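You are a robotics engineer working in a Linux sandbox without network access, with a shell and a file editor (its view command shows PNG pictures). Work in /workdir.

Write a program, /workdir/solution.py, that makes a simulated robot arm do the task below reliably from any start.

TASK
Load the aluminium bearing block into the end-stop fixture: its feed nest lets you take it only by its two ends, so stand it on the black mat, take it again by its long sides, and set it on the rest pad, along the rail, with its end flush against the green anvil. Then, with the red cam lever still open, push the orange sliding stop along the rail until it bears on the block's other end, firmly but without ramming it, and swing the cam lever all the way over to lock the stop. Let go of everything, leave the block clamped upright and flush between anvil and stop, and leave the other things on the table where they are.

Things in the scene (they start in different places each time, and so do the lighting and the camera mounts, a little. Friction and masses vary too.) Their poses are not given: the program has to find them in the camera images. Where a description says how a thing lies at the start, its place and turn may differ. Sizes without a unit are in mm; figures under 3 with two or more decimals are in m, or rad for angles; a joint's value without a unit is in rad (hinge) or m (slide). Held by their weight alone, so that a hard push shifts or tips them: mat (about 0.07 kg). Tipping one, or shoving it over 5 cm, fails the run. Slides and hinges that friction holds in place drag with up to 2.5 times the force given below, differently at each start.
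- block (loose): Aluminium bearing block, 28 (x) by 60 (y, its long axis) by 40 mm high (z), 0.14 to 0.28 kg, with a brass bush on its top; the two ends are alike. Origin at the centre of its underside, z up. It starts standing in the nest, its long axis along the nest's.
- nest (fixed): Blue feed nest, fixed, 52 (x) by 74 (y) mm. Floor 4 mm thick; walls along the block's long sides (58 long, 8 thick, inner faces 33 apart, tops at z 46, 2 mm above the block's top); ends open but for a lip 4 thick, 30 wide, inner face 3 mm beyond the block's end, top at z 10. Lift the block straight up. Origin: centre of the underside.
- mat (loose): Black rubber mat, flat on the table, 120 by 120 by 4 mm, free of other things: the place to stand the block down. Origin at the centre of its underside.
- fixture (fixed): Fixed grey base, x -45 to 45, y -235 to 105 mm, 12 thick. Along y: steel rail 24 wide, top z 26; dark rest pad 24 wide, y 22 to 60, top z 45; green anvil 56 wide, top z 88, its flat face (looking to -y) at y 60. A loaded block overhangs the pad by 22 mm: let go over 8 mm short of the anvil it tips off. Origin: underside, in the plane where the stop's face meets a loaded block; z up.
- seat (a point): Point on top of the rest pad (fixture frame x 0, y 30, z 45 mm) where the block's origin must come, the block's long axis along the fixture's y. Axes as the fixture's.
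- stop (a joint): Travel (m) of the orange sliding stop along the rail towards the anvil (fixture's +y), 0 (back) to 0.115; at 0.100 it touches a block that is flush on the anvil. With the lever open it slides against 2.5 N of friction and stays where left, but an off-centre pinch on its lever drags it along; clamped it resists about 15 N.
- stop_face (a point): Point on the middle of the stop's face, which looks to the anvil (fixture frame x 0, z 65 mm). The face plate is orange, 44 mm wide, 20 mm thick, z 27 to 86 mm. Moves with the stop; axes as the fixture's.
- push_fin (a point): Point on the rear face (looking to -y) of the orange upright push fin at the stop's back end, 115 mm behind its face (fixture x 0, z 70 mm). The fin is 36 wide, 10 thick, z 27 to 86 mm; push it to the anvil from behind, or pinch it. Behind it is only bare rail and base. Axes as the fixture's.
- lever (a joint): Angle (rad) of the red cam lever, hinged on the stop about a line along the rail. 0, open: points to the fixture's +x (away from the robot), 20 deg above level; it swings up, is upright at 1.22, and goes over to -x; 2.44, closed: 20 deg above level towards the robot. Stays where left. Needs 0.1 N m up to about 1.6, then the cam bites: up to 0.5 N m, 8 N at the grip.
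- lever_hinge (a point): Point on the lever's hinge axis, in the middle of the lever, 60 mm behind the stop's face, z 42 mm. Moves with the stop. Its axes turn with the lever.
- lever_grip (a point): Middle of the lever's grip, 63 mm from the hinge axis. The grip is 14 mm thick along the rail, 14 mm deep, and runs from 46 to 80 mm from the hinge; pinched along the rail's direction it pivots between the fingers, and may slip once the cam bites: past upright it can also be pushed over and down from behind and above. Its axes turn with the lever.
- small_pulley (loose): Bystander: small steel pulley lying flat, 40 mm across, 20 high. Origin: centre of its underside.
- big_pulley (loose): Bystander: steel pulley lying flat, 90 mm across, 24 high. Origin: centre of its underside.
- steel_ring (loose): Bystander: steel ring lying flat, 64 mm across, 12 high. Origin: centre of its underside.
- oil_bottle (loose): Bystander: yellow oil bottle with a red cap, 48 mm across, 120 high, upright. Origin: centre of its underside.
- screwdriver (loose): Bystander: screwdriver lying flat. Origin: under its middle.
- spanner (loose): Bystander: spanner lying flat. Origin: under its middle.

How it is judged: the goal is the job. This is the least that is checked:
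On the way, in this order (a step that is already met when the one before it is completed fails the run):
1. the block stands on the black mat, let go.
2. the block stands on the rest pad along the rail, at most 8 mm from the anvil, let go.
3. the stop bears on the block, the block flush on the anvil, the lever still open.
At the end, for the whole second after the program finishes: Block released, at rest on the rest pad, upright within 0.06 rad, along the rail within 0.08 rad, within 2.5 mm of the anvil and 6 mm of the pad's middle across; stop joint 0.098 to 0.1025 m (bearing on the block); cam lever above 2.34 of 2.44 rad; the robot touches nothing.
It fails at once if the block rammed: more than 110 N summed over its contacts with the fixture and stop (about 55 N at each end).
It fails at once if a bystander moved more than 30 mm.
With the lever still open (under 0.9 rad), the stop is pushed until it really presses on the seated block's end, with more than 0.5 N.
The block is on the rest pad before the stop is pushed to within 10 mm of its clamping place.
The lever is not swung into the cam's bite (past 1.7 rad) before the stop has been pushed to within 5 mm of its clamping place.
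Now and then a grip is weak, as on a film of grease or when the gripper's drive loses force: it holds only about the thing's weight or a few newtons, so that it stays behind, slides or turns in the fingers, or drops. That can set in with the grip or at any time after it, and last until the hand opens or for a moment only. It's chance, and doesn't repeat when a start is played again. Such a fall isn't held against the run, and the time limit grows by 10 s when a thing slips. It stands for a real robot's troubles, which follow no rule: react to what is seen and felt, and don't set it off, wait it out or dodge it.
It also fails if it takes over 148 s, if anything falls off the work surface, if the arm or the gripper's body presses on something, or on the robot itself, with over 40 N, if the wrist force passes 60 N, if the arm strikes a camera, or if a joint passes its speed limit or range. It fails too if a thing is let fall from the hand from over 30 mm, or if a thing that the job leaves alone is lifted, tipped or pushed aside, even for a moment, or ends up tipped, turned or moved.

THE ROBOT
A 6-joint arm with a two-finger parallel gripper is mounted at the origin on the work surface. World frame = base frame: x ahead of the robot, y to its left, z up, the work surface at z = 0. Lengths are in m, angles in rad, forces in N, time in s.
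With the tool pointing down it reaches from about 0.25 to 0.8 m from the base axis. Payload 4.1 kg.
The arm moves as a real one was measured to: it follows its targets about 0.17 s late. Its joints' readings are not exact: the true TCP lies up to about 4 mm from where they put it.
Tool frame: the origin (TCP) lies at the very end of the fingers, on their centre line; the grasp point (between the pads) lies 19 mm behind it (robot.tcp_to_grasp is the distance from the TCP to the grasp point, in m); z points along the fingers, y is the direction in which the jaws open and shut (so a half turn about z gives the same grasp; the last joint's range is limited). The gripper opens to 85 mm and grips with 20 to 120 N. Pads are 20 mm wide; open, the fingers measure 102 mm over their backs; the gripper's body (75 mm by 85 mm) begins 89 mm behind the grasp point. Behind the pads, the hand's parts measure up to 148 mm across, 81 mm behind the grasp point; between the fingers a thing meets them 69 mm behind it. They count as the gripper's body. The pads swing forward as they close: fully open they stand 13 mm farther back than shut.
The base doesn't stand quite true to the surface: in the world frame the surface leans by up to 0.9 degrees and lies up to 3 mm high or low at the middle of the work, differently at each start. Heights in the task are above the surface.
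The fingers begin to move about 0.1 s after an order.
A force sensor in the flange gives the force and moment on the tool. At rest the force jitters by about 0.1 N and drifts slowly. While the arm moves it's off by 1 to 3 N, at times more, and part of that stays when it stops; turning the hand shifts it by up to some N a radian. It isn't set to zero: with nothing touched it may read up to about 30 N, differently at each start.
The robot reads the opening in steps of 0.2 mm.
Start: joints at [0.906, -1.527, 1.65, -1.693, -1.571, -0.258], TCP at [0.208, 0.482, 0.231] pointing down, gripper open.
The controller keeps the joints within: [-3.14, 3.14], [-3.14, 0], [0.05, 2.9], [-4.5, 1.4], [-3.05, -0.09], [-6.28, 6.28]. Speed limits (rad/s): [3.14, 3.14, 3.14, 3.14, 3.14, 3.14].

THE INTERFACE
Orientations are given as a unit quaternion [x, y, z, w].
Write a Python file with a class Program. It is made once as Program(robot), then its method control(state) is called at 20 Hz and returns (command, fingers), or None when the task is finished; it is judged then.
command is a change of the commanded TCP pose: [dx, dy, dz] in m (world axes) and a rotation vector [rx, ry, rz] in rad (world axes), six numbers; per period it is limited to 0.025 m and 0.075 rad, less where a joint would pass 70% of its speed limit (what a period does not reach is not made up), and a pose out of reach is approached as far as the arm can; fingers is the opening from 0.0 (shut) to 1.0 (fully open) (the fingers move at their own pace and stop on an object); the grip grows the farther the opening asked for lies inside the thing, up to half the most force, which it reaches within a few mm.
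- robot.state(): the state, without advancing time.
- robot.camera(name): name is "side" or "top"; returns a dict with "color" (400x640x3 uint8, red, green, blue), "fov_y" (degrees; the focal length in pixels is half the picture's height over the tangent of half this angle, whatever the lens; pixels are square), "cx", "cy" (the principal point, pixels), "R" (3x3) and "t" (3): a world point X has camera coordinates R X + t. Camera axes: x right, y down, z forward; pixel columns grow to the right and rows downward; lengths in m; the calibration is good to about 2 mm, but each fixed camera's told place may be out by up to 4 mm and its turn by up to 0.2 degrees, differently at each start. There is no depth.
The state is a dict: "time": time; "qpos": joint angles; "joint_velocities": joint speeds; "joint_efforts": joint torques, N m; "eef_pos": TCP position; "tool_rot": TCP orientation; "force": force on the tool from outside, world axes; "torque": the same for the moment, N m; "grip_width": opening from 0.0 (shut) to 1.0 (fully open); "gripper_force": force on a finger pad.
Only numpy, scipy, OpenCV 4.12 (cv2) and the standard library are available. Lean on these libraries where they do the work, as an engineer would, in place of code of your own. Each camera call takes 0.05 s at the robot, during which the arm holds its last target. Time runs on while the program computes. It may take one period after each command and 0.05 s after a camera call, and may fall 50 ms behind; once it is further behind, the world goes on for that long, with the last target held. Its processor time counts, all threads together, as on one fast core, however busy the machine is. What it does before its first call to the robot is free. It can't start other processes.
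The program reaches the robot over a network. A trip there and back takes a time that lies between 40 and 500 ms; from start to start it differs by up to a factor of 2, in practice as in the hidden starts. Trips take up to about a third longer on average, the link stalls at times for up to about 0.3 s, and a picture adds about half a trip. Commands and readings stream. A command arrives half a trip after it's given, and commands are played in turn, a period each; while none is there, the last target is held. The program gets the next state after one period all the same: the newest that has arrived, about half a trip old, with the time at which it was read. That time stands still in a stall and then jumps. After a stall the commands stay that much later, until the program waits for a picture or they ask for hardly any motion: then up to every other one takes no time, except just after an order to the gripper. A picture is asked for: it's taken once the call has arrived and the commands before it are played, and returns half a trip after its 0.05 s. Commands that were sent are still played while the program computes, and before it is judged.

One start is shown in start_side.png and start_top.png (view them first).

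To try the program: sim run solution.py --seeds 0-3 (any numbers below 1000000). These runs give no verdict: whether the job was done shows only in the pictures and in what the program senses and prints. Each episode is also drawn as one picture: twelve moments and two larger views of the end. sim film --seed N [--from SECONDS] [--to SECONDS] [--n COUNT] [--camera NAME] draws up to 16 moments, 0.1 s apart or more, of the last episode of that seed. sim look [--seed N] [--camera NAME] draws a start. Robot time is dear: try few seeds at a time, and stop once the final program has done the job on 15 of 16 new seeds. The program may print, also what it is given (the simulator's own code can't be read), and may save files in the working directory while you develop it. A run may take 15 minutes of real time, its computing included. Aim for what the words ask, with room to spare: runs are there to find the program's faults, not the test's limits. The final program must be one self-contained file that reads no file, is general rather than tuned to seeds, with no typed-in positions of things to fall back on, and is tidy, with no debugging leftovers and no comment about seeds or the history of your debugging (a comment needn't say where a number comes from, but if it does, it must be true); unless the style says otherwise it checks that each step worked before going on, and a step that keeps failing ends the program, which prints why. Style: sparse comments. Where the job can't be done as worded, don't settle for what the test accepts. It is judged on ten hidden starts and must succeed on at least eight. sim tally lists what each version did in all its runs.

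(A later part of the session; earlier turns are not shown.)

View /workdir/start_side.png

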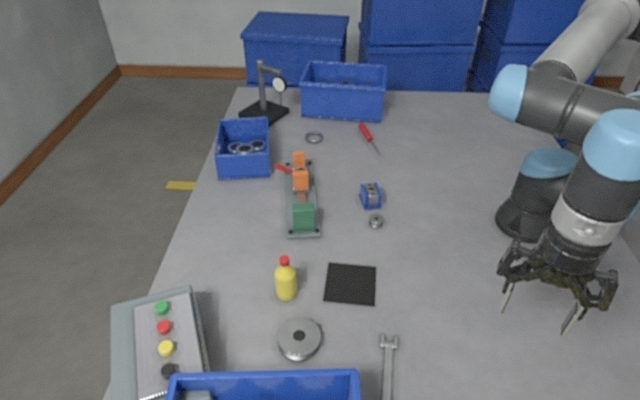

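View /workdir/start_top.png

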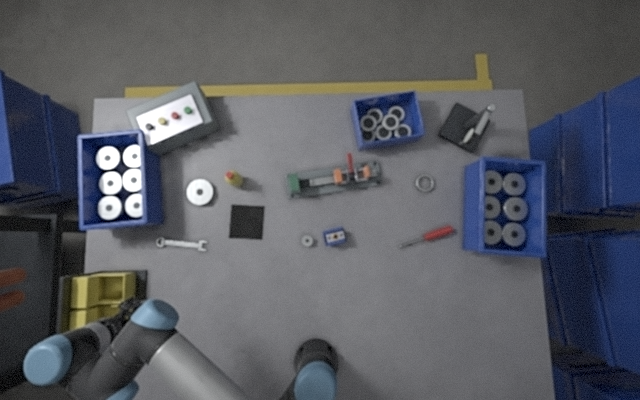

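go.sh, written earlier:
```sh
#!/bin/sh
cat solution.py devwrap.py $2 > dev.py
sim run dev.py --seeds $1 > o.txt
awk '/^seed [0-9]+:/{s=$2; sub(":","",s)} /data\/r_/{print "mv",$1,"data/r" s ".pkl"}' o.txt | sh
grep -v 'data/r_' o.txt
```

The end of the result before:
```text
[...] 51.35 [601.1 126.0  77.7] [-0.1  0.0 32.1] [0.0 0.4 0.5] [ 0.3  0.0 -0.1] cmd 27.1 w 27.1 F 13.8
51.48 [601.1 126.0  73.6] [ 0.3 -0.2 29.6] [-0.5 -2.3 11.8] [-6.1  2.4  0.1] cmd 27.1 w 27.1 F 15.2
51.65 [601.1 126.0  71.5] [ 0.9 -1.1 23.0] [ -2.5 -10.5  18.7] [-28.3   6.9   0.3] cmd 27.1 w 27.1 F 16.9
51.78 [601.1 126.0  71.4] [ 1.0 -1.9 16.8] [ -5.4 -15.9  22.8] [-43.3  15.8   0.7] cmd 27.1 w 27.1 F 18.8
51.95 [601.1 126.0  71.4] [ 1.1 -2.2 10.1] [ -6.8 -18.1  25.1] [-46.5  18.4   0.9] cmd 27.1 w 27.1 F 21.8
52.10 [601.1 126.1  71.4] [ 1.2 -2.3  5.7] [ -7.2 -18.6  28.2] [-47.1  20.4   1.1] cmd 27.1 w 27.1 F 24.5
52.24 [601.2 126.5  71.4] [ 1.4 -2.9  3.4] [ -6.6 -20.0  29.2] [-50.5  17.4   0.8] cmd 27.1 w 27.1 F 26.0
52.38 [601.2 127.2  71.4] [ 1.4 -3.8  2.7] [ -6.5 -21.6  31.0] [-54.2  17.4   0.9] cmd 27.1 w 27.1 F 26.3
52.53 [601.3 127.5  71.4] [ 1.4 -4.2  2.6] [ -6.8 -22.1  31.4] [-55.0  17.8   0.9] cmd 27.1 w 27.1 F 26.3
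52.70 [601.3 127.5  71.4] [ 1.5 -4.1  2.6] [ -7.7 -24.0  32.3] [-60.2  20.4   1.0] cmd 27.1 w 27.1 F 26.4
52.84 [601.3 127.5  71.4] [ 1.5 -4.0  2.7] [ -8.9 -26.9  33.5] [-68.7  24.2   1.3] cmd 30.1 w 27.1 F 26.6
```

```bash
cd /workdir; python3 - <<'E'
import pickle,numpy as np
for s in range(4):
    L=pickle.load(open(f'data/r{s}.pkl','rb'))['log']; o=[]
    for i in range(14,len(L)-1):
        if L[i][2]!=L[i+1][2] and all(L[i-k][2]==L[i][2] for k in range(14)) and L[i][0]['gripper_force']>0: o.append('%.1f/%.1f/%.1f'%(L[i][2]*85,L[i][0]['grip_width']*85,L[i][0]['gripper_force']))
    print(s,o)
s=open('solution.py').read()
s=s.replace("p[:3] += (side - top)[:3] * (0.5, 0.2, 0.5)","p[:3] += (side - top)[:3] * (0.5, 0, 0.5)")
s=s.replace("face + 35 < y < 25 and x < 15","face + 35 < y < 38 and x < 15")
s=s.replace("CARRY_HEIGHT = 0.062","CARRY_HEIGHT = 0.070")
s=s.replace("FIRM_GRIP, LIGHT_GRIP = 40, 10","FIRM_GRIP, LIGHT_GRIP = 45, 8")
s=s.replace("GRIP_RATE = 11.5 / MM","GRIP_RATE = 12.5 / MM")
s=s.replace("yield from self.fingers(size - force / GRIP_RATE, 0.03)","yield from self.fingers(opening_for(size, force), 0.03)")
s=s.replace('''class Arm:''','''def opening_for(size, force):
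    return size + 0.2 * MM - force / GRIP_RATE


class Arm:''')
a=s.index("    def set_down(self, z):"); b=s.index("    # -------- the stop and the lever")
s=s[:a]+'''    def descend(self, z):
        """Lowers the block in a light grip, in case it hangs lower than it was taken."""
        arm = self.arm
        arm.opening = opening_for(arm.holding, LIGHT_GRIP)
        yield from arm.wait(0.1)
        yield from arm.move(at_height(arm.p, min(arm.p[2], z)), speed=0.08, acceleration=0.5)

    def set_down(self, z, zero):
        """Lowers the block until it meets what lies at about the TCP height z."""
        yield from self.descend(z + 8 * MM)
        yield from self.arm.probe(at_height(self.arm.p, z - 8 * MM), zero, 5, 4 * MM, 0.008)

    def to_mat(self, block, goal):
        arm = self.arm
        held = yield from self.take(block, self.grip_axis(block, prefer=1))
        tcp = yield from self.carry(held, goal)
        yield from self.set_down(tcp[2], (yield from arm.settle()))
        left = Pose(arm.R, arm.p)
        yield from arm.release(min(arm.holding + 25 * MM, FULL_OPEN))
        return left

    def to_pad(self, block, goal):
        arm, (across, along, _) = self.arm, goal.R.T
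        held = yield from self.take(block, 0)
        short = Pose(goal.R, goal.p - along * 7 * MM)
        tcp = yield from self.carry(held, short)
        zero = yield from arm.settle()
        seen = self.scene.held_block(View(self.robot.camera("side")), short.p + arm.p - tcp)
        if seen is not None:
            self.calibrate(across, arm.p - seen)
            yield from arm.move(arm.p + across * ((goal.p - seen) @ across))
        yield from self.descend(tcp[2] + 10 * MM)
        if (yield from arm.settle())[2] - zero[2] > 5:
            yield from arm.move(arm.p + UP * 6 * MM)
        arm.opening = opening_for(arm.holding, FIRM_GRIP)
        zero = yield from arm.settle()
        if (yield from arm.probe(arm.p + along * 16 * MM, zero, 3.5, 3 * MM, 0.007)):
            yield from arm.move(arm.p + along * ((arm.state["eef_pos"] - arm.p) @ along - 0.1 * MM))
            yield from arm.wait(0.3)
        yield from self.set_down(tcp[2], zero)
        yield from arm.release(50 * MM)

'''+s[b:]
open('solution.py','w').write(s)
E
./go.sh 0-3
```

```text
0 ['56.5/57.3/48.6', '59.1/59.3/16.8', '24.5/25.5/47.4', '27.1/27.1/17.0', '24.5/25.5/48.1', '27.1/27.1/26.5']
1 ['56.5/57.3/48.2', '59.1/59.1/13.6', '24.5/25.5/44.8', '27.1/27.1/16.1', '24.5/25.3/40.0', '27.1/27.1/21.6']
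2 ['56.5/57.3/44.1', '59.1/59.1/12.2', '24.5/25.5/45.0', '27.1/27.1/15.8', '24.5/26.3/29.0', '27.1/27.1/24.6']
3 ['56.5/57.3/43.9', '59.1/59.1/13.6', '24.5/25.3/42.2', '27.1/27.1/14.5', '24.5/25.5/44.8', '27.1/27.1/23.6']
seed 0: ran (70.7 s, 0.77 s of it while the program computed)
  peaks (forces smoothed over 0.04 s; joint_speed as a share of its limit): {'wrist_N': 24.39, 'joint_speed': 0.4}
  printed:
      0.0 read_stop 46.3 0.295
      7.5 grip 57.5 48.1
     14.2 probe (True, array([409.3, 117.8,  19.7]))
     16.1 find_block [408.7 121.3  24. ] fix [-192.4    1.5   24. ] yaw -0.009 up [0. 0. 1.]
     16.1 calibrate [-0.5 -3.3 -0. ]
     22.7 grip 25.5 47.2
     25.8 held_block [ 1.1 19.4 90. ]
     25.8 calibrate [-1.6 -3.1 -0. ]
     31.0 probe (True, array([602. , 122.7,  72.2]))
     33.4 probe (True, array([602.2, 122.5,  63.2]))
     35.6 find_block [604.3 123.6  65. ] fix [ 0.9 31.3 65. ] yaw 0.033 up [0. 0. 1.]
     35.6 read_stop 46.3 0.294
     45.2 probe (True, array([580.9, -28.2,  68.4]))
     46.5 push_stop [ -0.  -57.2  42. ]
     49.5 grip 13.3 12.0
     65.9 probe (False, array([544.7,  39.7,  73.9]))
     67.9 find_block [604.1 123.5  65. ] fix [ 0.7 31.2 65. ] yaw 0.021 up [0. 0. 1.]
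     67.9 read_stop 101.7 2.394
    done: the block is clamped
seed 1: ran (72.06 s, 0.8 s of it while the program computed)
  peaks (forces smoothed over 0.04 s; joint_speed as a share of its limit): {'wrist_N': 28.83, 'joint_speed': 0.42}
  printed:
      0.0 read_stop 15.4 0.027
      7.1 grip 57.5 46.8
     13.6 probe (True, array([511.2, 128.8,  17.2]))
     15.7 find_block [507.9 135.4  24. ] fix [-150.4   43.3   24. ] yaw -0.014 up [0. 0. 1.]
     15.7 calibrate [-0.5 -6.6  0. ]
     22.1 grip 25.5 44.3
     24.9 held_block [-3.3 19.9 90. ]
     24.9 calibrate [ 2.9 -6.8  0. ]
     29.5 probe (True, array([660. , 108.1,  72.2]))
     31.9 probe (True, array([660.1, 107.8,  61.6]))
     34.3 find_block [657.5 112.7  65. ] fix [ 0.3 31.1 65. ] yaw 0.010 up [0. 0. 1.]
     34.3 read_stop 15.4 0.025
     44.7 probe (True, array([650. , -43.3,  68.2]))
     46.0 push_stop [ -0.  -56.8  42. ]
     49.1 grip 13.3 10.3
     67.3 probe (False, array([607.2,  22.1,  71.6]))
     69.4 find_block [657.9 112.6  65. ] fix [ 0.7 31.  65. ] yaw 0.018 up [0. 0. 1.]
     69.4 read_stop 101.3 2.413
    done: the block is clamped
seed 2: ran (71.63 s, 0.8 s of it while the program computed)
  peaks (forces smoothed over 0.04 s; joint_speed as a share of its limit): {'wrist_N': 22.05, 'joint_speed': 0.49}
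  printed:
      0.0 read_stop 25.9 0.257
      7.4 grip 57.5 44.8
     13.7 probe (True, array([476.5, 124.3,  19.6]))
     15.6 find_block [477.1 124.1  24. ] fix [-159.5    6.3   24. ] yaw 0.027 up [0. 0. 1.]
     15.6 calibrate [-0.   0.2  0. ]
     22.3 grip 25.5 44.6
     25.0 held_block [ 3.8 20.2 90. ]
     25.0 calibrate [-3.8 -0.3  0. ]
     29.5 probe (True, array([628. , 169.9,  72.3]))
     31.8 probe (True, array([628. , 169.7,  64. ]))
     34.0 find_block [634.1 168.9  65. ] fix [ 2.  30.3 65. ] yaw 0.008 up [0. 0. 1.]
     34.0 read_stop 26.0 0.257
     44.1 probe (True, array([647.8,  19. ,  68.3]))
     45.4 push_stop [ -0.  -58.6  42. ]
     48.4 grip 13.3 12.6
     66.8 probe (False, array([594.2,  74.2,  72.3]))
     68.9 find_block [634.6 168.9  65. ] fix [ 2.5 30.3 65. ] yaw -0.017 up [0. 0. 1.]
     68.9 read_stop 101.2 2.425
    done: the block is clamped
seed 3: ran (76.24 s, 0.79 s of it while the program computed)
  peaks (forces smoothed over 0.04 s; joint_speed as a share of its limit): {'wrist_N': 26.17, 'joint_speed': 0.4}
  printed:
      0.0 read_stop 11.4 0.102
      8.0 grip 57.5 43.1
     15.1 probe (True, array([488.2,  96.8,  18.6]))
     17.2 find_block [489.   95.4  24. ] fix [-160.9   17.8   24. ] yaw 0.022 up [0. 0. 1.]
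     17.2 calibrate [ 0.   1.4 -0. ]
     24.2 grip 25.5 42.1
     27.0 held_block [ 0.6 22.5 90. ]
     27.0 calibrate [-0.6  1.5 -0. ]
     31.9 probe (True, array([649.4, 107.5,  72.1]))
     34.0 probe (True, array([649.7, 107.2,  65.6]))
     36.3 find_block [650.7 104.3  65. ] fix [ 0.6 30.  65. ] yaw -0.005 up [0. 0. 1.]
     36.3 read_stop 11.4 0.102
     47.5 probe (True, array([646.6, -44.6,  68.3]))
     48.9 push_stop [  0.  -58.7  42. ]
     52.1 grip 13.3 11.0
     71.1 probe (False, array([600.5,  18.2,  70.4]))
     73.2 find_block [650.6 104.3  65. ] fix [ 0.4 30.  65. ] yaw -0.012 up [0. 0. 1.]
     73.2 read_stop 101.0 2.413
    done: the block is clamped
seed 0 drawn, picture: /workdir/pics/film_24_0.png
seed 1 drawn, picture: /workdir/pics/film_24_1.png
seed 2 drawn, picture: /workdir/pics/film_24_2.png
seed 3 drawn, picture: /workdir/pics/film_24_3.png
4 run
```

```bash
cd /workdir; python3 lg.py data/r0.pkl 48.5 67 5; echo; python3 lg.py data/r2.pkl 55 67.5 6; echo;  python3 lg.py data/r2.pkl 22 34 6; sim tally
```

View /workdir/pics/film_24_0.png

```text
48.69 [640.1  26.0  68.4] [-0.1  0.0  0.5] [0.0 0.0 0.0] [0.0 0.0 0.0] cmd 15.5 w 30.6 F 0.0
48.95 [640.1  26.0  68.4] [-0.0  0.0  0.0] [0.1 0.1 0.0] [-0.0  0.0  0.0] cmd 13.1 w 22.5 F 0.0
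49.16 [640.1  26.0  68.4] [-0.0  0.0  0.0] [-0.3  0.2 -0.1] [ 0.0  0.0 -0.1] cmd 13.1 w 16.1 F 0.0
49.43 [640.1  26.0  68.4] [-0.0 -0.0  0.1] [-0.8 -0.1  0.8] [-0.5  1.4  1.0] cmd 13.1 w 13.3 F 12.0
49.68 [633.6  26.9  75.8] [ 6.5 -0.9 -7.4] [-0.7  0.2  0.9] [-0.5  1.3  1.0] cmd 13.1 w 13.3 F 12.0
49.95 [626.0  28.0  82.2] [ 14.0  -2.0 -13.6] [ 2.5 -0.0 -2.8] [-1.5 -7.7  0.9] cmd 13.1 w 13.3 F 11.7
50.20 [617.6  29.2  87.3] [ 18.1  -2.7 -13.8] [ 3.8 -0.8 -5.4] [ -3.0 -13.2   0.9] cmd 13.1 w 13.3 F 11.6
50.44 [608.5  30.5  91.0] [ 20.5  -3.0 -11.1] [ 4.6 -1.2 -5.0] [ -3.6 -14.3   0.8] cmd 13.1 w 13.3 F 11.6
50.70 [598.9  31.9  93.3] [21.7 -3.2 -7.6] [ 5.1 -1.4 -3.8] [ -3.9 -16.2   0.6] cmd 13.1 w 13.3 F 11.6
50.93 [589.1  33.3  94.0] [23.5 -3.5 -4.1] [ 5.8 -1.4 -2.3] [ -4.1 -18.9   0.5] cmd 13.1 w 13.3 F 11.7
51.21 [581.3  34.4  93.5] [23.1 -3.4 -0.7] [ 6.8 -1.7  0.3] [ -3.7 -20.4   0.3] cmd 13.1 w 13.3 F 12.0
51.42 [581.3  34.4  93.5] [15.8 -2.4  0.8] [ 6.7 -1.4  2.9] [ -3.5 -21.0   0.2] cmd 13.1 w 13.3 F 12.2
51.69 [581.3  34.4  93.5] [ 5.3 -0.9  1.4] [ 5.8 -1.6  7.0] [ -3.4 -19.1   0.1] cmd 13.1 w 13.3 F 12.8
51.95 [581.3  34.4  93.5] [ 1.5 -0.3  1.3] [ 5.4 -1.6  7.8] [ -3.2 -17.7   0.1] cmd 13.1 w 13.3 F 13.0
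52.18 [581.3  34.4  93.5] [ 1.3 -0.3  1.2] [ 5.5 -1.5  7.9] [ -3.2 -18.1   0.1] cmd 13.1 w 13.3 F 13.0
52.46 [581.3  34.4  93.5] [ 1.3 -0.3  1.2] [ 5.6 -1.6  7.6] [ -3.2 -18.2   0.2] cmd 26.0 w 13.3 F 13.0
52.70 [581.3  34.4  93.5] [ 1.3 -0.3  1.2] [ 5.4 -1.6  7.6] [ -3.1 -18.2   0.0] cmd 26.0 w 13.3 F 13.0
52.95 [610.0  30.3 102.6] [-28.7   4.1  -9.1] [ 0.2 -0.4 -0.3] [-0.2 -0.1 -0.0] cmd 26.0 w 25.7 F 0.0
53.19 [617.1  29.3 104.8] [-35.7   5.1 -11.3] [-0.1 -0.4 -0.4] [-0.1  0.3 -0.1] cmd 3.5 w 25.9 F 0.0
53.44 [617.1  29.3 104.8] [-17.1   2.5  -5.3] [-0.8 -0.1 -0.3] [-0.2  0.2  0.1] cmd 0.0 w 25.9 F 0.0
53.70 [617.1  29.3 104.8] [-1.3  0.2 -0.4] [-0.5 -0.3 -0.7] [-0.5 -0.0 -0.1] cmd 0.0 w 6.4 F 0.0
53.94 [617.1  29.3 104.8] [-0.1  0.0 -0.0] [-0.8 -0.4 -0.4] [-0.2  0.3  0.0] cmd 0.0 w 0.0 F 0.0
54.18 [611.3  30.1 106.2] [ 5.7 -0.8 -1.4] [-1.0 -0.4 -0.5] [-0.2  0.3 -0.1] cmd 0.0 w 0.0 F 0.0
54.45 [604.0  31.1 107.2] [13.1 -1.9 -2.3] [-0.8 -0.3 -0.4] [-0.2  0.2  0.0] cmd 0.0 w 0.0 F 0.0
54.70 [596.6  32.2 107.3] [16.5 -2.4 -1.6] [-0.2 -0.2 -0.5] [-0.2  0.1 -0.1] cmd 0.0 w 0.0 F 0.0
54.93 [589.2  33.2 106.6] [17.5 -2.5  0.4] [ 3.2 -0.3 -3.2] [-0.9 -8.8 -0.0] cmd 0.0 w 0.0 F 1.5
55.18 [582.0  34.3 105.0] [17.5 -2.5  2.4] [ 4.3 -0.6 -2.2] [ -1.3 -12.7  -0.2] cmd 0.0 w 0.0 F 2.0
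55.41 [575.0  35.3 102.6] [18.1 -2.6  4.6] [ 4.5 -0.8 -1.0] [ -1.2 -13.0  -0.3] cmd 0.0 w 0.0 F 2.0
55.71 [568.3  36.2  99.4] [16.3 -2.3  6.4] [ 4.4 -1.0  0.1] [ -1.1 -13.7  -0.2] cmd 0.0 w 0.0 F 2.2
55.95 [562.0  37.1  95.4] [16.0 -2.3  8.5] [ 5.9 -0.7  2.3] [ -1.2 -18.3  -0.3] cmd 0.0 w -0.0 F 3.3
56.17 [556.2  37.9  90.8] [16.1 -2.3 10.9] [ 6.7 -0.4  4.0] [ -0.9 -20.4  -0.3] cmd 0.0 w -0.0 F 4.1
56.45 [551.0  38.7  85.5] [14.2 -2.0 12.3] [ 6.6 -0.6  6.5] [ -0.2 -20.4  -0.3] cmd 0.0 w -0.0 F 4.8
56.67 [548.1  39.1  82.1] [11.9 -1.7 12.0] [6.8 0.1 7.2] [ -0.0 -20.1  -0.3] cmd 0.0 w -0.0 F 5.0
56.94 [548.1  39.1  82.1] [ 6.0 -0.8  6.4] [6.9 0.0 6.8] [  0.6 -21.1  -0.3] cmd 0.0 w -0.0 F 4.9
57.16 [548.1  39.1  82.1] [ 2.2 -0.2  2.1] [8.5 0.0 5.1] [  0.3 -25.9  -0.4] cmd 0.0 w -0.0 F 4.5
57.45 [548.1  39.1  82.0] [ 1.5 -0.1  1.2] [9.1 0.1 4.9] [  0.4 -27.4  -0.4] cmd 0.0 w -0.0 F 4.3
57.69 [547.9  39.1  81.5] [ 1.7 -0.2  1.6] [ 9.0 -0.2  5.2] [  0.4 -27.5  -0.3] cmd 0.0 w -0.0 F 4.4
57.95 [547.7  39.1  81.2] [ 1.8 -0.2  1.9] [ 9.0 -0.1  5.6] [  0.5 -26.8  -0.5] cmd 0.0 w -0.0 F 4.6
58.19 [547.5  39.2  80.8] [ 1.8 -0.2  1.9] [8.1 0.2 6.1] [  0.8 -25.1  -0.3] cmd 0.0 w -0.0 F 4.7
58.44 [547.3  39.2  80.4] [ 1.8 -0.2  1.9] [7.8 0.1 6.5] [  1.0 -23.4  -0.4] cmd 0.0 w -0.0 F 4.7
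58.70 [547.2  39.2  80.1] [ 1.7 -0.2  1.9] [7.1 0.2 6.7] [  1.1 -22.0  -0.4] cmd 0.0 w -0.0 F 4.7
58.93 [547.0  39.2  79.7] [ 1.7 -0.2  1.9] [6.6 0.6 6.6] [  1.4 -20.2  -0.3] cmd 0.0 w -0.0 F 4.7
59.18 [546.8  39.3  79.4] [ 1.7 -0.2  2.0] [6.4 0.5 6.1] [  1.4 -19.2  -0.2] cmd 0.0 w -0.0 F 4.3
59.45 [546.6  39.3  78.9] [ 1.6 -0.1  1.9] [5.8 0.3 7.5] [  1.7 -17.1  -0.3] cmd 0.0 w -0.0 F 4.8
59.69 [546.4  39.3  78.5] [ 1.6 -0.1  2.0] [5.8 0.7 7.6] [  1.8 -16.1  -0.3] cmd 0.0 w -0.0 F 4.7
59.94 [546.2  39.4  78.1] [ 1.6 -0.1  2.0] [4.9 0.2 8.1] [  2.0 -14.5  -0.2] cmd 0.0 w -0.0 F 4.8
60.20 [546.0  39.4  77.7] [ 1.6 -0.1  2.0] [4.7 0.8 8.6] [  2.4 -12.9  -0.3] cmd 0.0 w -0.0 F 4.9
60.44 [545.8  39.4  77.2] [ 1.5 -0.1  2.0] [4.3 0.6 7.4] [  2.3 -12.6  -0.2] cmd 0.0 w -0.0 F 4.4
60.69 [545.5  39.5  76.8] [ 1.5 -0.1  2.0] [3.8 0.4 8.6] [  2.4 -10.9  -0.4] cmd 0.0 w -0.0 F 4.7
60.93 [545.3  39.5  76.3] [ 1.5 -0.1  2.0] [3.7 0.4 9.1] [ 2.6 -9.6 -0.2] cmd 0.0 w -0.0 F 4.9
61.19 [545.1  39.5  75.9] [ 1.4 -0.1  2.0] [3.4 0.3 8.1] [ 2.6 -9.6 -0.2] cmd 0.0 w -0.0 F 4.5
61.45 [544.9  39.5  75.4] [ 1.4 -0.1  2.0] [2.8 0.7 9.2] [ 2.8 -8.2 -0.3] cmd 0.0 w -0.0 F 4.7
61.70 [544.7  39.6  75.0] [ 1.4 -0.1  2.0] [2.8 0.7 7.9] [ 2.8 -8.1 -0.3] cmd 0.0 w -0.0 F 4.3
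61.95 [544.5  39.6  74.6] [ 1.4 -0.1  1.9] [2.6 0.9 9.0] [ 3.2 -6.9 -0.3] cmd 0.0 w -0.0 F 4.7
62.20 [544.2  39.6  74.1] [ 1.4 -0.1  1.9] [2.6 0.9 8.1] [ 3.1 -7.4 -0.3] cmd 0.0 w -0.0 F 4.2
62.45 [544.0  39.7  73.7] [ 1.3 -0.1  1.9] [2.2 1.0 8.4] [ 3.1 -6.7 -0.2] cmd 0.0 w -0.0 F 4.3
62.71 [543.8  39.7  73.2] [ 1.3 -0.1  1.9] [2.4 0.8 7.7] [ 3.1 -7.0 -0.3] cmd 0.0 w -0.0 F 4.1
62.92 [543.6  39.7  72.8] [ 1.3 -0.1  1.9] [1.9 1.0 8.9] [ 3.2 -6.7 -0.2] cmd 0.0 w -0.0 F 4.6
63.20 [543.4  39.8  72.4] [ 1.5 -0.1  2.1] [ 1.2  0.9 13.3] [ 3.9 -3.4 -0.2] cmd 0.0 w -0.0 F 6.5
63.45 [543.3  39.8  72.2] [ 1.5 -0.1  2.1] [ 0.8  1.2 16.8] [ 4.3 -1.9 -0.3] cmd 0.0 w -0.0 F 7.9
63.70 [543.2  39.8  72.1] [ 1.5 -0.1  2.0] [ 0.4  1.0 19.8] [ 4.4  0.6 -0.3] cmd 0.0 w -0.0 F 9.3
63.92 [543.2  39.8  72.0] [ 1.5 -0.1  2.0] [-0.2  1.0 21.2] [ 4.6  1.7 -0.2] cmd 0.0 w -0.0 F 9.9
64.19 [543.2  39.8  72.0] [ 1.5 -0.1  2.0] [-0.0  0.8 22.2] [ 4.7  1.6 -0.2] cmd 0.0 w -0.0 F 10.3
64.42 [543.2  39.8  71.9] [ 1.5 -0.1  2.0] [-0.3  1.1 22.8] [ 4.8  2.1 -0.1] cmd 0.0 w -0.0 F 10.6
64.69 [543.2  39.8  71.9] [ 1.5 -0.1  2.0] [-0.3  1.1 23.4] [ 4.7  2.6 -0.1] cmd 0.0 w -0.0 F 10.9
64.94 [543.1  39.8  71.9] [ 1.5 -0.1  2.0] [-0.5  1.0 23.7] [ 4.9  3.0 -0.2] cmd 0.0 w -0.0 F 11.1
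65.21 [543.1  39.8  71.9] [ 1.5 -0.1  2.0] [-0.7  1.1 24.0] [ 4.8  3.2 -0.1] cmd 0.0 w -0.0 F 11.2
65.43 [543.1  39.8  71.9] [ 1.5 -0.1  2.0] [-0.7  1.2 24.1] [ 4.9  3.1 -0.2] cmd 0.0 w -0.0 F 11.2
65.57 [543.1  39.8  71.9] [ 1.5 -0.1  2.0] [-0.8  1.1 24.4] [ 4.9  3.3 -0.0] cmd 0.0 w -0.0 F 11.3
65.94 [543.1  39.8  71.9] [ 1.5 -0.1  2.0] [-0.7  1.1 24.3] [ 4.9  3.4 -0.2] cmd 0.0 w -0.0 F 11.3
66.20 [543.1  39.8  71.9] [ 1.5 -0.1  2.0] [-0.9  1.1 24.4] [ 5.0  3.5 -0.2] cmd 0.0 w -0.0 F 11.3
66.43 [543.1  39.8  71.9] [ 1.5 -0.1  2.0] [-0.6  0.9 24.5] [ 4.9  3.4 -0.3] cmd 0.0 w -0.0 F 11.3
66.70 [543.1  39.8  74.0] [ 1.5 -0.1 -0.2] [-0.7  1.1 24.5] [ 4.9  3.4 -0.2] cmd 0.0 w -0.0 F 11.3
66.94 [543.1  39.8 122.5] [  1.5  -0.1 -48.6] [-0.7  1.1 24.5] [ 4.9  3.4 -0.2] cmd 0.0 w -0.0 F 11.3

55.29 [603.4  75.7  87.7] [14.3  1.7 11.0] [0.0 0.0 0.0] [0.0 0.0 0.0] cmd 0.0 w 0.0 F 3.3
55.59 [598.5  75.0  82.1] [12.0  1.4 11.7] [1.0 0.0 2.0] [ 0.4  0.2 -0.1] cmd 0.0 w 0.0 F 3.7
55.88 [598.5  75.0  82.1] [5.8 0.6 6.0] [1.1 0.1 3.3] [ 0.7 -2.0  0.0] cmd 0.0 w 0.0 F 3.7
56.18 [598.5  75.0  82.1] [1.6 0.0 1.3] [1.3 0.0 3.3] [ 0.7 -1.6  0.1] cmd 0.0 w 0.0 F 3.5
56.50 [598.4  75.0  81.9] [ 1.4 -0.0  1.1] [1.1 0.2 3.4] [ 0.7 -1.0  0.1] cmd 0.0 w 0.0 F 3.6
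56.77 [598.2  75.0  81.4] [1.7 0.0 1.6] [1.0 0.0 3.6] [ 0.7 -1.1 -0.0] cmd 0.0 w 0.0 F 3.6
57.09 [597.9  74.9  80.8] [1.8 0.0 1.9] [0.4 0.1 4.5] [0.6 0.4 0.0] cmd 0.0 w -0.0 F 3.8
57.39 [597.7  74.9  80.4] [1.7 0.0 1.9] [-0.3  0.2  4.8] [0.4 2.8 0.1] cmd 0.0 w -0.0 F 3.8
57.69 [597.4  74.9  79.8] [1.6 0.0 1.8] [-0.9 -0.1  5.4] [0.1 5.2 0.0] cmd 0.0 w -0.0 F 3.8
57.98 [597.2  74.8  79.3] [1.6 0.0 1.9] [-1.9 -0.3  6.3] [-0.1  7.2 -0.0] cmd 0.0 w -0.0 F 4.0
58.29 [596.9  74.8  78.8] [1.6 0.0 1.9] [-2.7 -0.3  6.6] [-0.4  9.3 -0.0] cmd 0.0 w -0.0 F 3.9
58.59 [596.7  74.8  78.3] [ 1.5 -0.0  1.9] [-3.0 -0.2  6.9] [-0.7 11.3  0.1] cmd 0.0 w -0.0 F 3.9
58.88 [596.4  74.7  77.7] [ 1.5 -0.0  1.9] [-3.8 -0.3  6.6] [-0.9 12.9  0.1] cmd 0.0 w -0.0 F 3.8
59.20 [596.1  74.7  77.2] [ 1.4 -0.0  1.9] [-4.2 -0.2  6.8] [-1.1 14.7  0.0] cmd 0.0 w -0.0 F 3.8
59.49 [595.9  74.7  76.6] [ 1.4 -0.0  1.9] [-4.4 -0.5  6.9] [-1.2 15.9  0.1] cmd 0.0 w -0.0 F 3.5
59.77 [595.6  74.6  76.1] [ 1.4 -0.0  1.9] [-5.0 -0.3  8.1] [-1.4 17.9  0.1] cmd 0.0 w -0.0 F 4.1
60.10 [595.3  74.6  75.6] [ 1.3 -0.0  1.9] [-5.6 -0.5  8.4] [-1.5 19.2 -0.0] cmd 0.0 w -0.0 F 4.1
60.38 [595.1  74.6  75.0] [ 1.3 -0.0  1.9] [-5.9 -0.9  8.5] [-1.7 20.1  0.0] cmd 0.0 w -0.0 F 4.0
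60.67 [594.8  74.5  74.5] [ 1.3 -0.0  1.9] [-6.3 -0.8  7.8] [-1.8 20.4  0.1] cmd 0.0 w -0.0 F 3.7
61.00 [594.5  74.5  74.0] [ 1.2 -0.0  1.9] [-6.5 -0.8  7.9] [-2.1 21.3  0.2] cmd 0.0 w -0.0 F 3.8
61.29 [594.3  74.5  73.4] [ 1.2 -0.0  1.9] [-6.4 -0.8  7.6] [-2.0 21.8  0.2] cmd 0.0 w -0.0 F 3.6
61.58 [594.0  74.4  72.9] [ 1.2 -0.0  1.9] [-6.9 -1.0  8.5] [-2.1 22.7  0.1] cmd 0.0 w -0.0 F 3.8
61.85 [593.8  74.4  72.3] [ 1.2 -0.0  1.9] [-7.0 -0.9  8.5] [-2.2 22.8  0.2] cmd 0.0 w -0.0 F 3.8
62.19 [593.5  74.4  71.8] [ 1.2 -0.0  1.8] [-6.7 -0.7  8.8] [-2.1 23.4  0.2] cmd 0.0 w -0.0 F 3.9
62.46 [593.2  74.3  71.3] [ 1.2 -0.0  1.9] [-6.5 -0.7  8.7] [-2.0 22.7  0.1] cmd 0.0 w -0.0 F 4.0
62.80 [593.0  74.3  70.8] [ 1.4 -0.0  2.1] [-6.9 -0.5 12.3] [-1.4 23.7  0.0] cmd 0.0 w -0.0 F 5.6
63.08 [592.9  74.3  70.6] [ 1.4 -0.1  2.1] [-7.7 -0.4 16.4] [-0.8 27.0  0.1] cmd 0.0 w -0.0 F 7.5
63.38 [592.8  74.3  70.4] [ 1.4 -0.1  2.1] [-7.9  0.0 19.1] [-0.5 27.9  0.1] cmd 0.0 w -0.0 F 8.6
63.70 [592.8  74.3  70.4] [ 1.4 -0.1  2.1] [-7.9 -0.2 21.0] [-0.1 28.9  0.1] cmd 0.0 w -0.0 F 9.4
63.98 [592.8  74.3  70.3] [ 1.4 -0.1  2.1] [-8.4 -0.1 21.7] [-0.1 29.6  0.1] cmd 0.0 w -0.0 F 9.7
64.30 [592.7  74.3  70.3] [ 1.4 -0.1  2.1] [-8.4 -0.2 22.2] [ 0.1 30.0  0.1] cmd 0.0 w -0.0 F 10.0
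64.58 [592.7  74.3  70.3] [ 1.4 -0.1  2.1] [-8.5  0.0 22.6] [ 0.1 30.1  0.1] cmd 0.0 w -0.0 F 10.1
64.90 [592.7  74.3  70.3] [ 1.4 -0.1  2.1] [-8.6 -0.1 22.7] [ 0.1 30.3  0.1] cmd 0.0 w -0.0 F 10.2
65.19 [592.7  74.3  70.3] [ 1.4 -0.1  2.1] [-8.6  0.1 22.5] [ 0.1 30.4  0.1] cmd 0.0 w -0.0 F 10.3
65.50 [592.7  74.3  70.3] [ 1.4 -0.1  2.1] [-8.6 -0.4 22.5] [ 0.2 30.5  0.1] cmd 0.0 w -0.0 F 10.3
65.80 [592.7  74.3  70.3] [ 1.4 -0.1  2.1] [-8.8 -0.0 23.0] [ 0.1 30.5  0.2] cmd 0.0 w -0.0 F 10.3
66.07 [592.7  74.3  70.3] [ 1.4 -0.1  2.1] [-8.7 -0.5 23.0] [ 0.1 30.4  0.1] cmd 0.0 w -0.0 F 10.3
66.37 [592.7  74.3  70.2] [ 1.5 -0.1  2.1] [-8.8 -0.1 22.9] [ 0.1 30.5  0.0] cmd 0.0 w -0.0 F 10.3
66.66 [592.7  74.3  70.2] [ 1.4 -0.1  2.1] [-8.7 -0.3 22.9] [ 0.2 30.5  0.1] cmd 0.0 w -0.0 F 10.3
66.96 [592.7  74.3  70.2] [ 1.4 -0.1  2.1] [-8.7  0.0 23.0] [ 0.1 30.5  0.2] cmd 0.0 w -0.0 F 10.3
67.29 [592.7  74.3  70.2] [ 1.4 -0.1  2.1] [-8.9 -0.3 22.8] [ 0.2 30.5  0.1] cmd 0.0 w -0.0 F 10.3

22.02 [477.1 124.3  21.4] [-0.2  0.0  0.0] [0.0 0.0 0.0] [0.0 0.0 0.0] cmd 24.6 w 27.1 F 12.7
22.35 [477.1 124.3  23.9] [-0.1  0.0 -2.2] [-1.2  0.2  0.4] [-0.7  3.8 -0.1] cmd 24.6 w 25.5 F 44.6
22.63 [477.1 124.3  51.5] [ -0.1   0.0 -29.8] [-1.3  0.5  0.5] [-0.7  3.7 -0.1] cmd 24.6 w 25.5 F 44.6
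22.94 [477.1 124.3  82.0] [ -0.2  -0.0 -55.0] [  5.4   0.8 -13.2] [  0.6 -17.2  -0.2] cmd 24.6 w 25.5 F 43.9
23.22 [486.5 126.6  87.4] [ -9.5  -2.3 -35.2] [  5.9   1.1 -12.7] [  0.6 -17.2  -0.3] cmd 24.6 w 25.5 F 43.9
23.52 [543.4 140.1  87.4] [-66.2 -15.8  -6.2] [  5.0   1.0 -12.0] [  0.6 -17.1  -0.2] cmd 24.6 w 25.5 F 43.9
23.85 [608.7 155.7  87.4] [-114.4  -27.4   -0.1] [  4.7   0.3 -12.0] [  0.3 -15.9  -0.1] cmd 24.6 w 25.5 F 43.9
24.14 [633.0 161.6  87.4] [-82.2 -19.9   0.4] [  5.7   1.4 -11.8] [  0.5 -16.9  -0.3] cmd 24.6 w 25.5 F 43.9
24.43 [633.0 161.6  87.4] [-22.8  -5.6   0.1] [  5.6   0.9 -12.5] [  0.8 -18.1  -0.3] cmd 24.6 w 25.5 F 43.9
24.73 [633.0 161.6  87.4] [-1.4 -0.3 -0.3] [  5.1   0.7 -12.5] [  0.8 -17.7  -0.2] cmd 24.6 w 25.5 F 43.9
25.02 [632.1 161.4  87.4] [ 0.8  0.1 -0.2] [  5.0   0.7 -12.4] [  0.7 -17.1  -0.3] cmd 24.6 w 25.5 F 43.9
25.92 [629.3 161.1  85.5] [3.7 0.5 1.7] [  5.2   0.5 -12.1] [  0.7 -17.1  -0.2] cmd 27.6 w 25.5 F 43.9
26.20 [629.3 161.1  72.9] [ 1.0  0.1 14.3] [  5.2   0.6 -12.2] [  0.6 -16.9  -0.2] cmd 27.6 w 27.1 F 14.7
26.51 [629.3 161.1  72.4] [-0.0  0.0 10.7] [  5.4   0.9 -11.9] [  0.6 -17.2  -0.3] cmd 27.6 w 27.5 F 5.3
26.81 [629.3 161.1  72.4] [-0.2 -0.0  0.9] [  4.9   0.7 -11.6] [  0.5 -17.0  -0.3] cmd 27.6 w 27.5 F 5.3
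27.10 [629.3 161.1  72.4] [-0.1 -0.0 -0.1] [  5.4   1.0 -11.7] [  0.6 -17.0  -0.2] cmd 24.6 w 27.5 F 5.3
27.41 [629.1 162.5  72.4] [ 0.1 -1.4 -0.2] [  5.3   0.8 -11.7] [  0.6 -17.1  -0.3] cmd 24.6 w 27.5 F 5.3
27.71 [628.9 164.1  72.4] [ 0.3 -3.0 -0.2] [  5.3   0.7 -11.8] [  0.6 -17.1  -0.2] cmd 24.6 w 25.5 F 43.9
28.01 [628.7 165.6  72.4] [ 0.3 -2.9 -0.2] [  5.7   0.8 -12.1] [  0.6 -17.0  -0.2] cmd 24.6 w 25.5 F 43.9
28.31 [628.5 167.2  72.4] [ 0.3 -3.0 -0.2] [  5.2   0.6 -12.1] [  0.6 -17.1  -0.2] cmd 24.6 w 25.5 F 43.9
28.61 [628.3 168.7  72.4] [ 0.3 -2.9 -0.2] [  5.7   0.6 -12.3] [  0.7 -17.1  -0.2] cmd 24.6 w 25.5 F 43.9
28.91 [628.1 170.3  72.4] [ 0.3 -3.0 -0.2] [  5.5   0.6 -11.9] [  0.6 -17.0  -0.1] cmd 24.6 w 25.5 F 43.9
29.21 [627.8 172.0  72.4] [ 0.3 -3.0 -0.2] [  5.4   0.1 -12.1] [  0.7 -17.1  -0.1] cmd 24.6 w 25.5 F 43.9
29.48 [628.1 169.8  72.4] [-0.1  0.1 -0.1] [  5.5  -3.8 -11.5] [-12.6 -17.3   0.6] cmd 24.6 w 25.5 F 43.9
29.80 [628.1 169.8  72.4] [-0.1  0.5 -0.1] [  5.4 -14.4 -10.6] [-42.7 -17.2   2.3] cmd 24.6 w 25.5 F 44.0
30.10 [628.1 169.8  70.4] [-0.1 -0.1  1.9] [  5.3  -2.2 -12.1] [ -7.3 -17.0   0.3] cmd 27.6 w 25.5 F 43.9
30.38 [628.1 169.8  68.2] [-0.1 -0.1  4.0] [  5.5  -0.4 -12.5] [ -2.2 -17.5  -0.1] cmd 27.6 w 27.5 F 5.7
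30.63 [628.1 169.8  66.6] [-0.1 -0.1  4.0] [  5.0  -0.2 -12.0] [ -1.9 -17.5  -0.1] cmd 27.6 w 27.5 F 5.3
31.01 [628.1 169.8  65.4] [-0.1 -0.1  2.7] [  5.4   0.0 -11.7] [ -1.5 -17.3  -0.0] cmd 27.6 w 27.5 F 5.3
31.31 [628.1 169.8  63.0] [-0.1 -0.1  4.0] [  5.7   0.1 -11.7] [ -1.4 -17.3  -0.3] cmd 27.6 w 27.5 F 5.3
31.60 [628.1 169.8  61.4] [-0.1 -0.1  3.9] [  5.7   0.2 -12.1] [ -1.2 -17.4  -0.1] cmd 27.6 w 27.5 F 5.3
31.92 [628.1 169.8  60.6] [ 0.4 -0.0  3.3] [3.2 0.2 0.2] [ -1.4 -10.9  -0.1] cmd 39.1 w 27.5 F 6.4
32.19 [628.1 169.8  60.6] [0.6 0.0 1.8] [2.9 0.5 2.8] [-0.7 -9.2 -0.1] cmd 50.0 w 27.5 F 6.8
32.48 [628.1 169.8  99.2] [ -0.0   0.0 -38.6] [  5.5   1.0 -10.1] [  0.6 -17.0  -0.3] cmd 50.0 w 49.3 F 0.0
32.81 [628.1 169.8 150.0] [ -0.1  -0.0 -87.8] [  5.5   0.9 -11.7] [  0.6 -17.0  -0.2] cmd 50.0 w 50.1 F 0.0
33.12 [572.2 169.8 154.7] [ 56.3   0.0 -45.7] [  5.4   1.0 -11.6] [  0.5 -17.0  -0.2] cmd 50.0 w 50.1 F 0.0
33.39 [449.1 169.8 165.0] [176.4   0.0 -18.1] [  6.8   1.1 -10.7] [  0.6 -18.4  -0.2] cmd 50.0 w 50.1 F 0.0
33.71 [326.0 169.8 175.3] [232.5   0.0 -18.9] [  6.6   0.3 -10.4] [  0.6 -18.1  -0.2] cmd 50.0 w 50.1 F 0.0
33.99 [270.0 169.8 180.0] [173.0   0.3 -12.4] [  5.8  -0.0 -11.0] [  0.6 -16.9  -0.2] cmd 50.0 w 50.1 F 0.0
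version 1, cap.py: 2 runs, on seeds 0-1; peak wrist force 0 N, highest fall 0 mm, largest shift of a thing to be left alone 0 mm
version 2, cap.py: 12 runs, on seeds 2-13; peak wrist force 0 N, highest fall 0 mm, largest shift of a thing to be left alone 0 mm
version 3, exp.py: 2 runs, on seeds 2-3; peak wrist force 46 N, highest fall 0 mm, largest shift of a thing to be left alone 0 mm
version 4, dev.py: 4 runs, on seeds 0-3; peak wrist force 47 N, highest fall 20 mm, largest shift of a thing to be left alone 0 mm
version 5, dev.py: 4 runs, on seeds 0-3; peak wrist force 29 N, highest fall 0 mm, largest shift of a thing to be left alone 0 mm
The program as it stands hasn't run.
```

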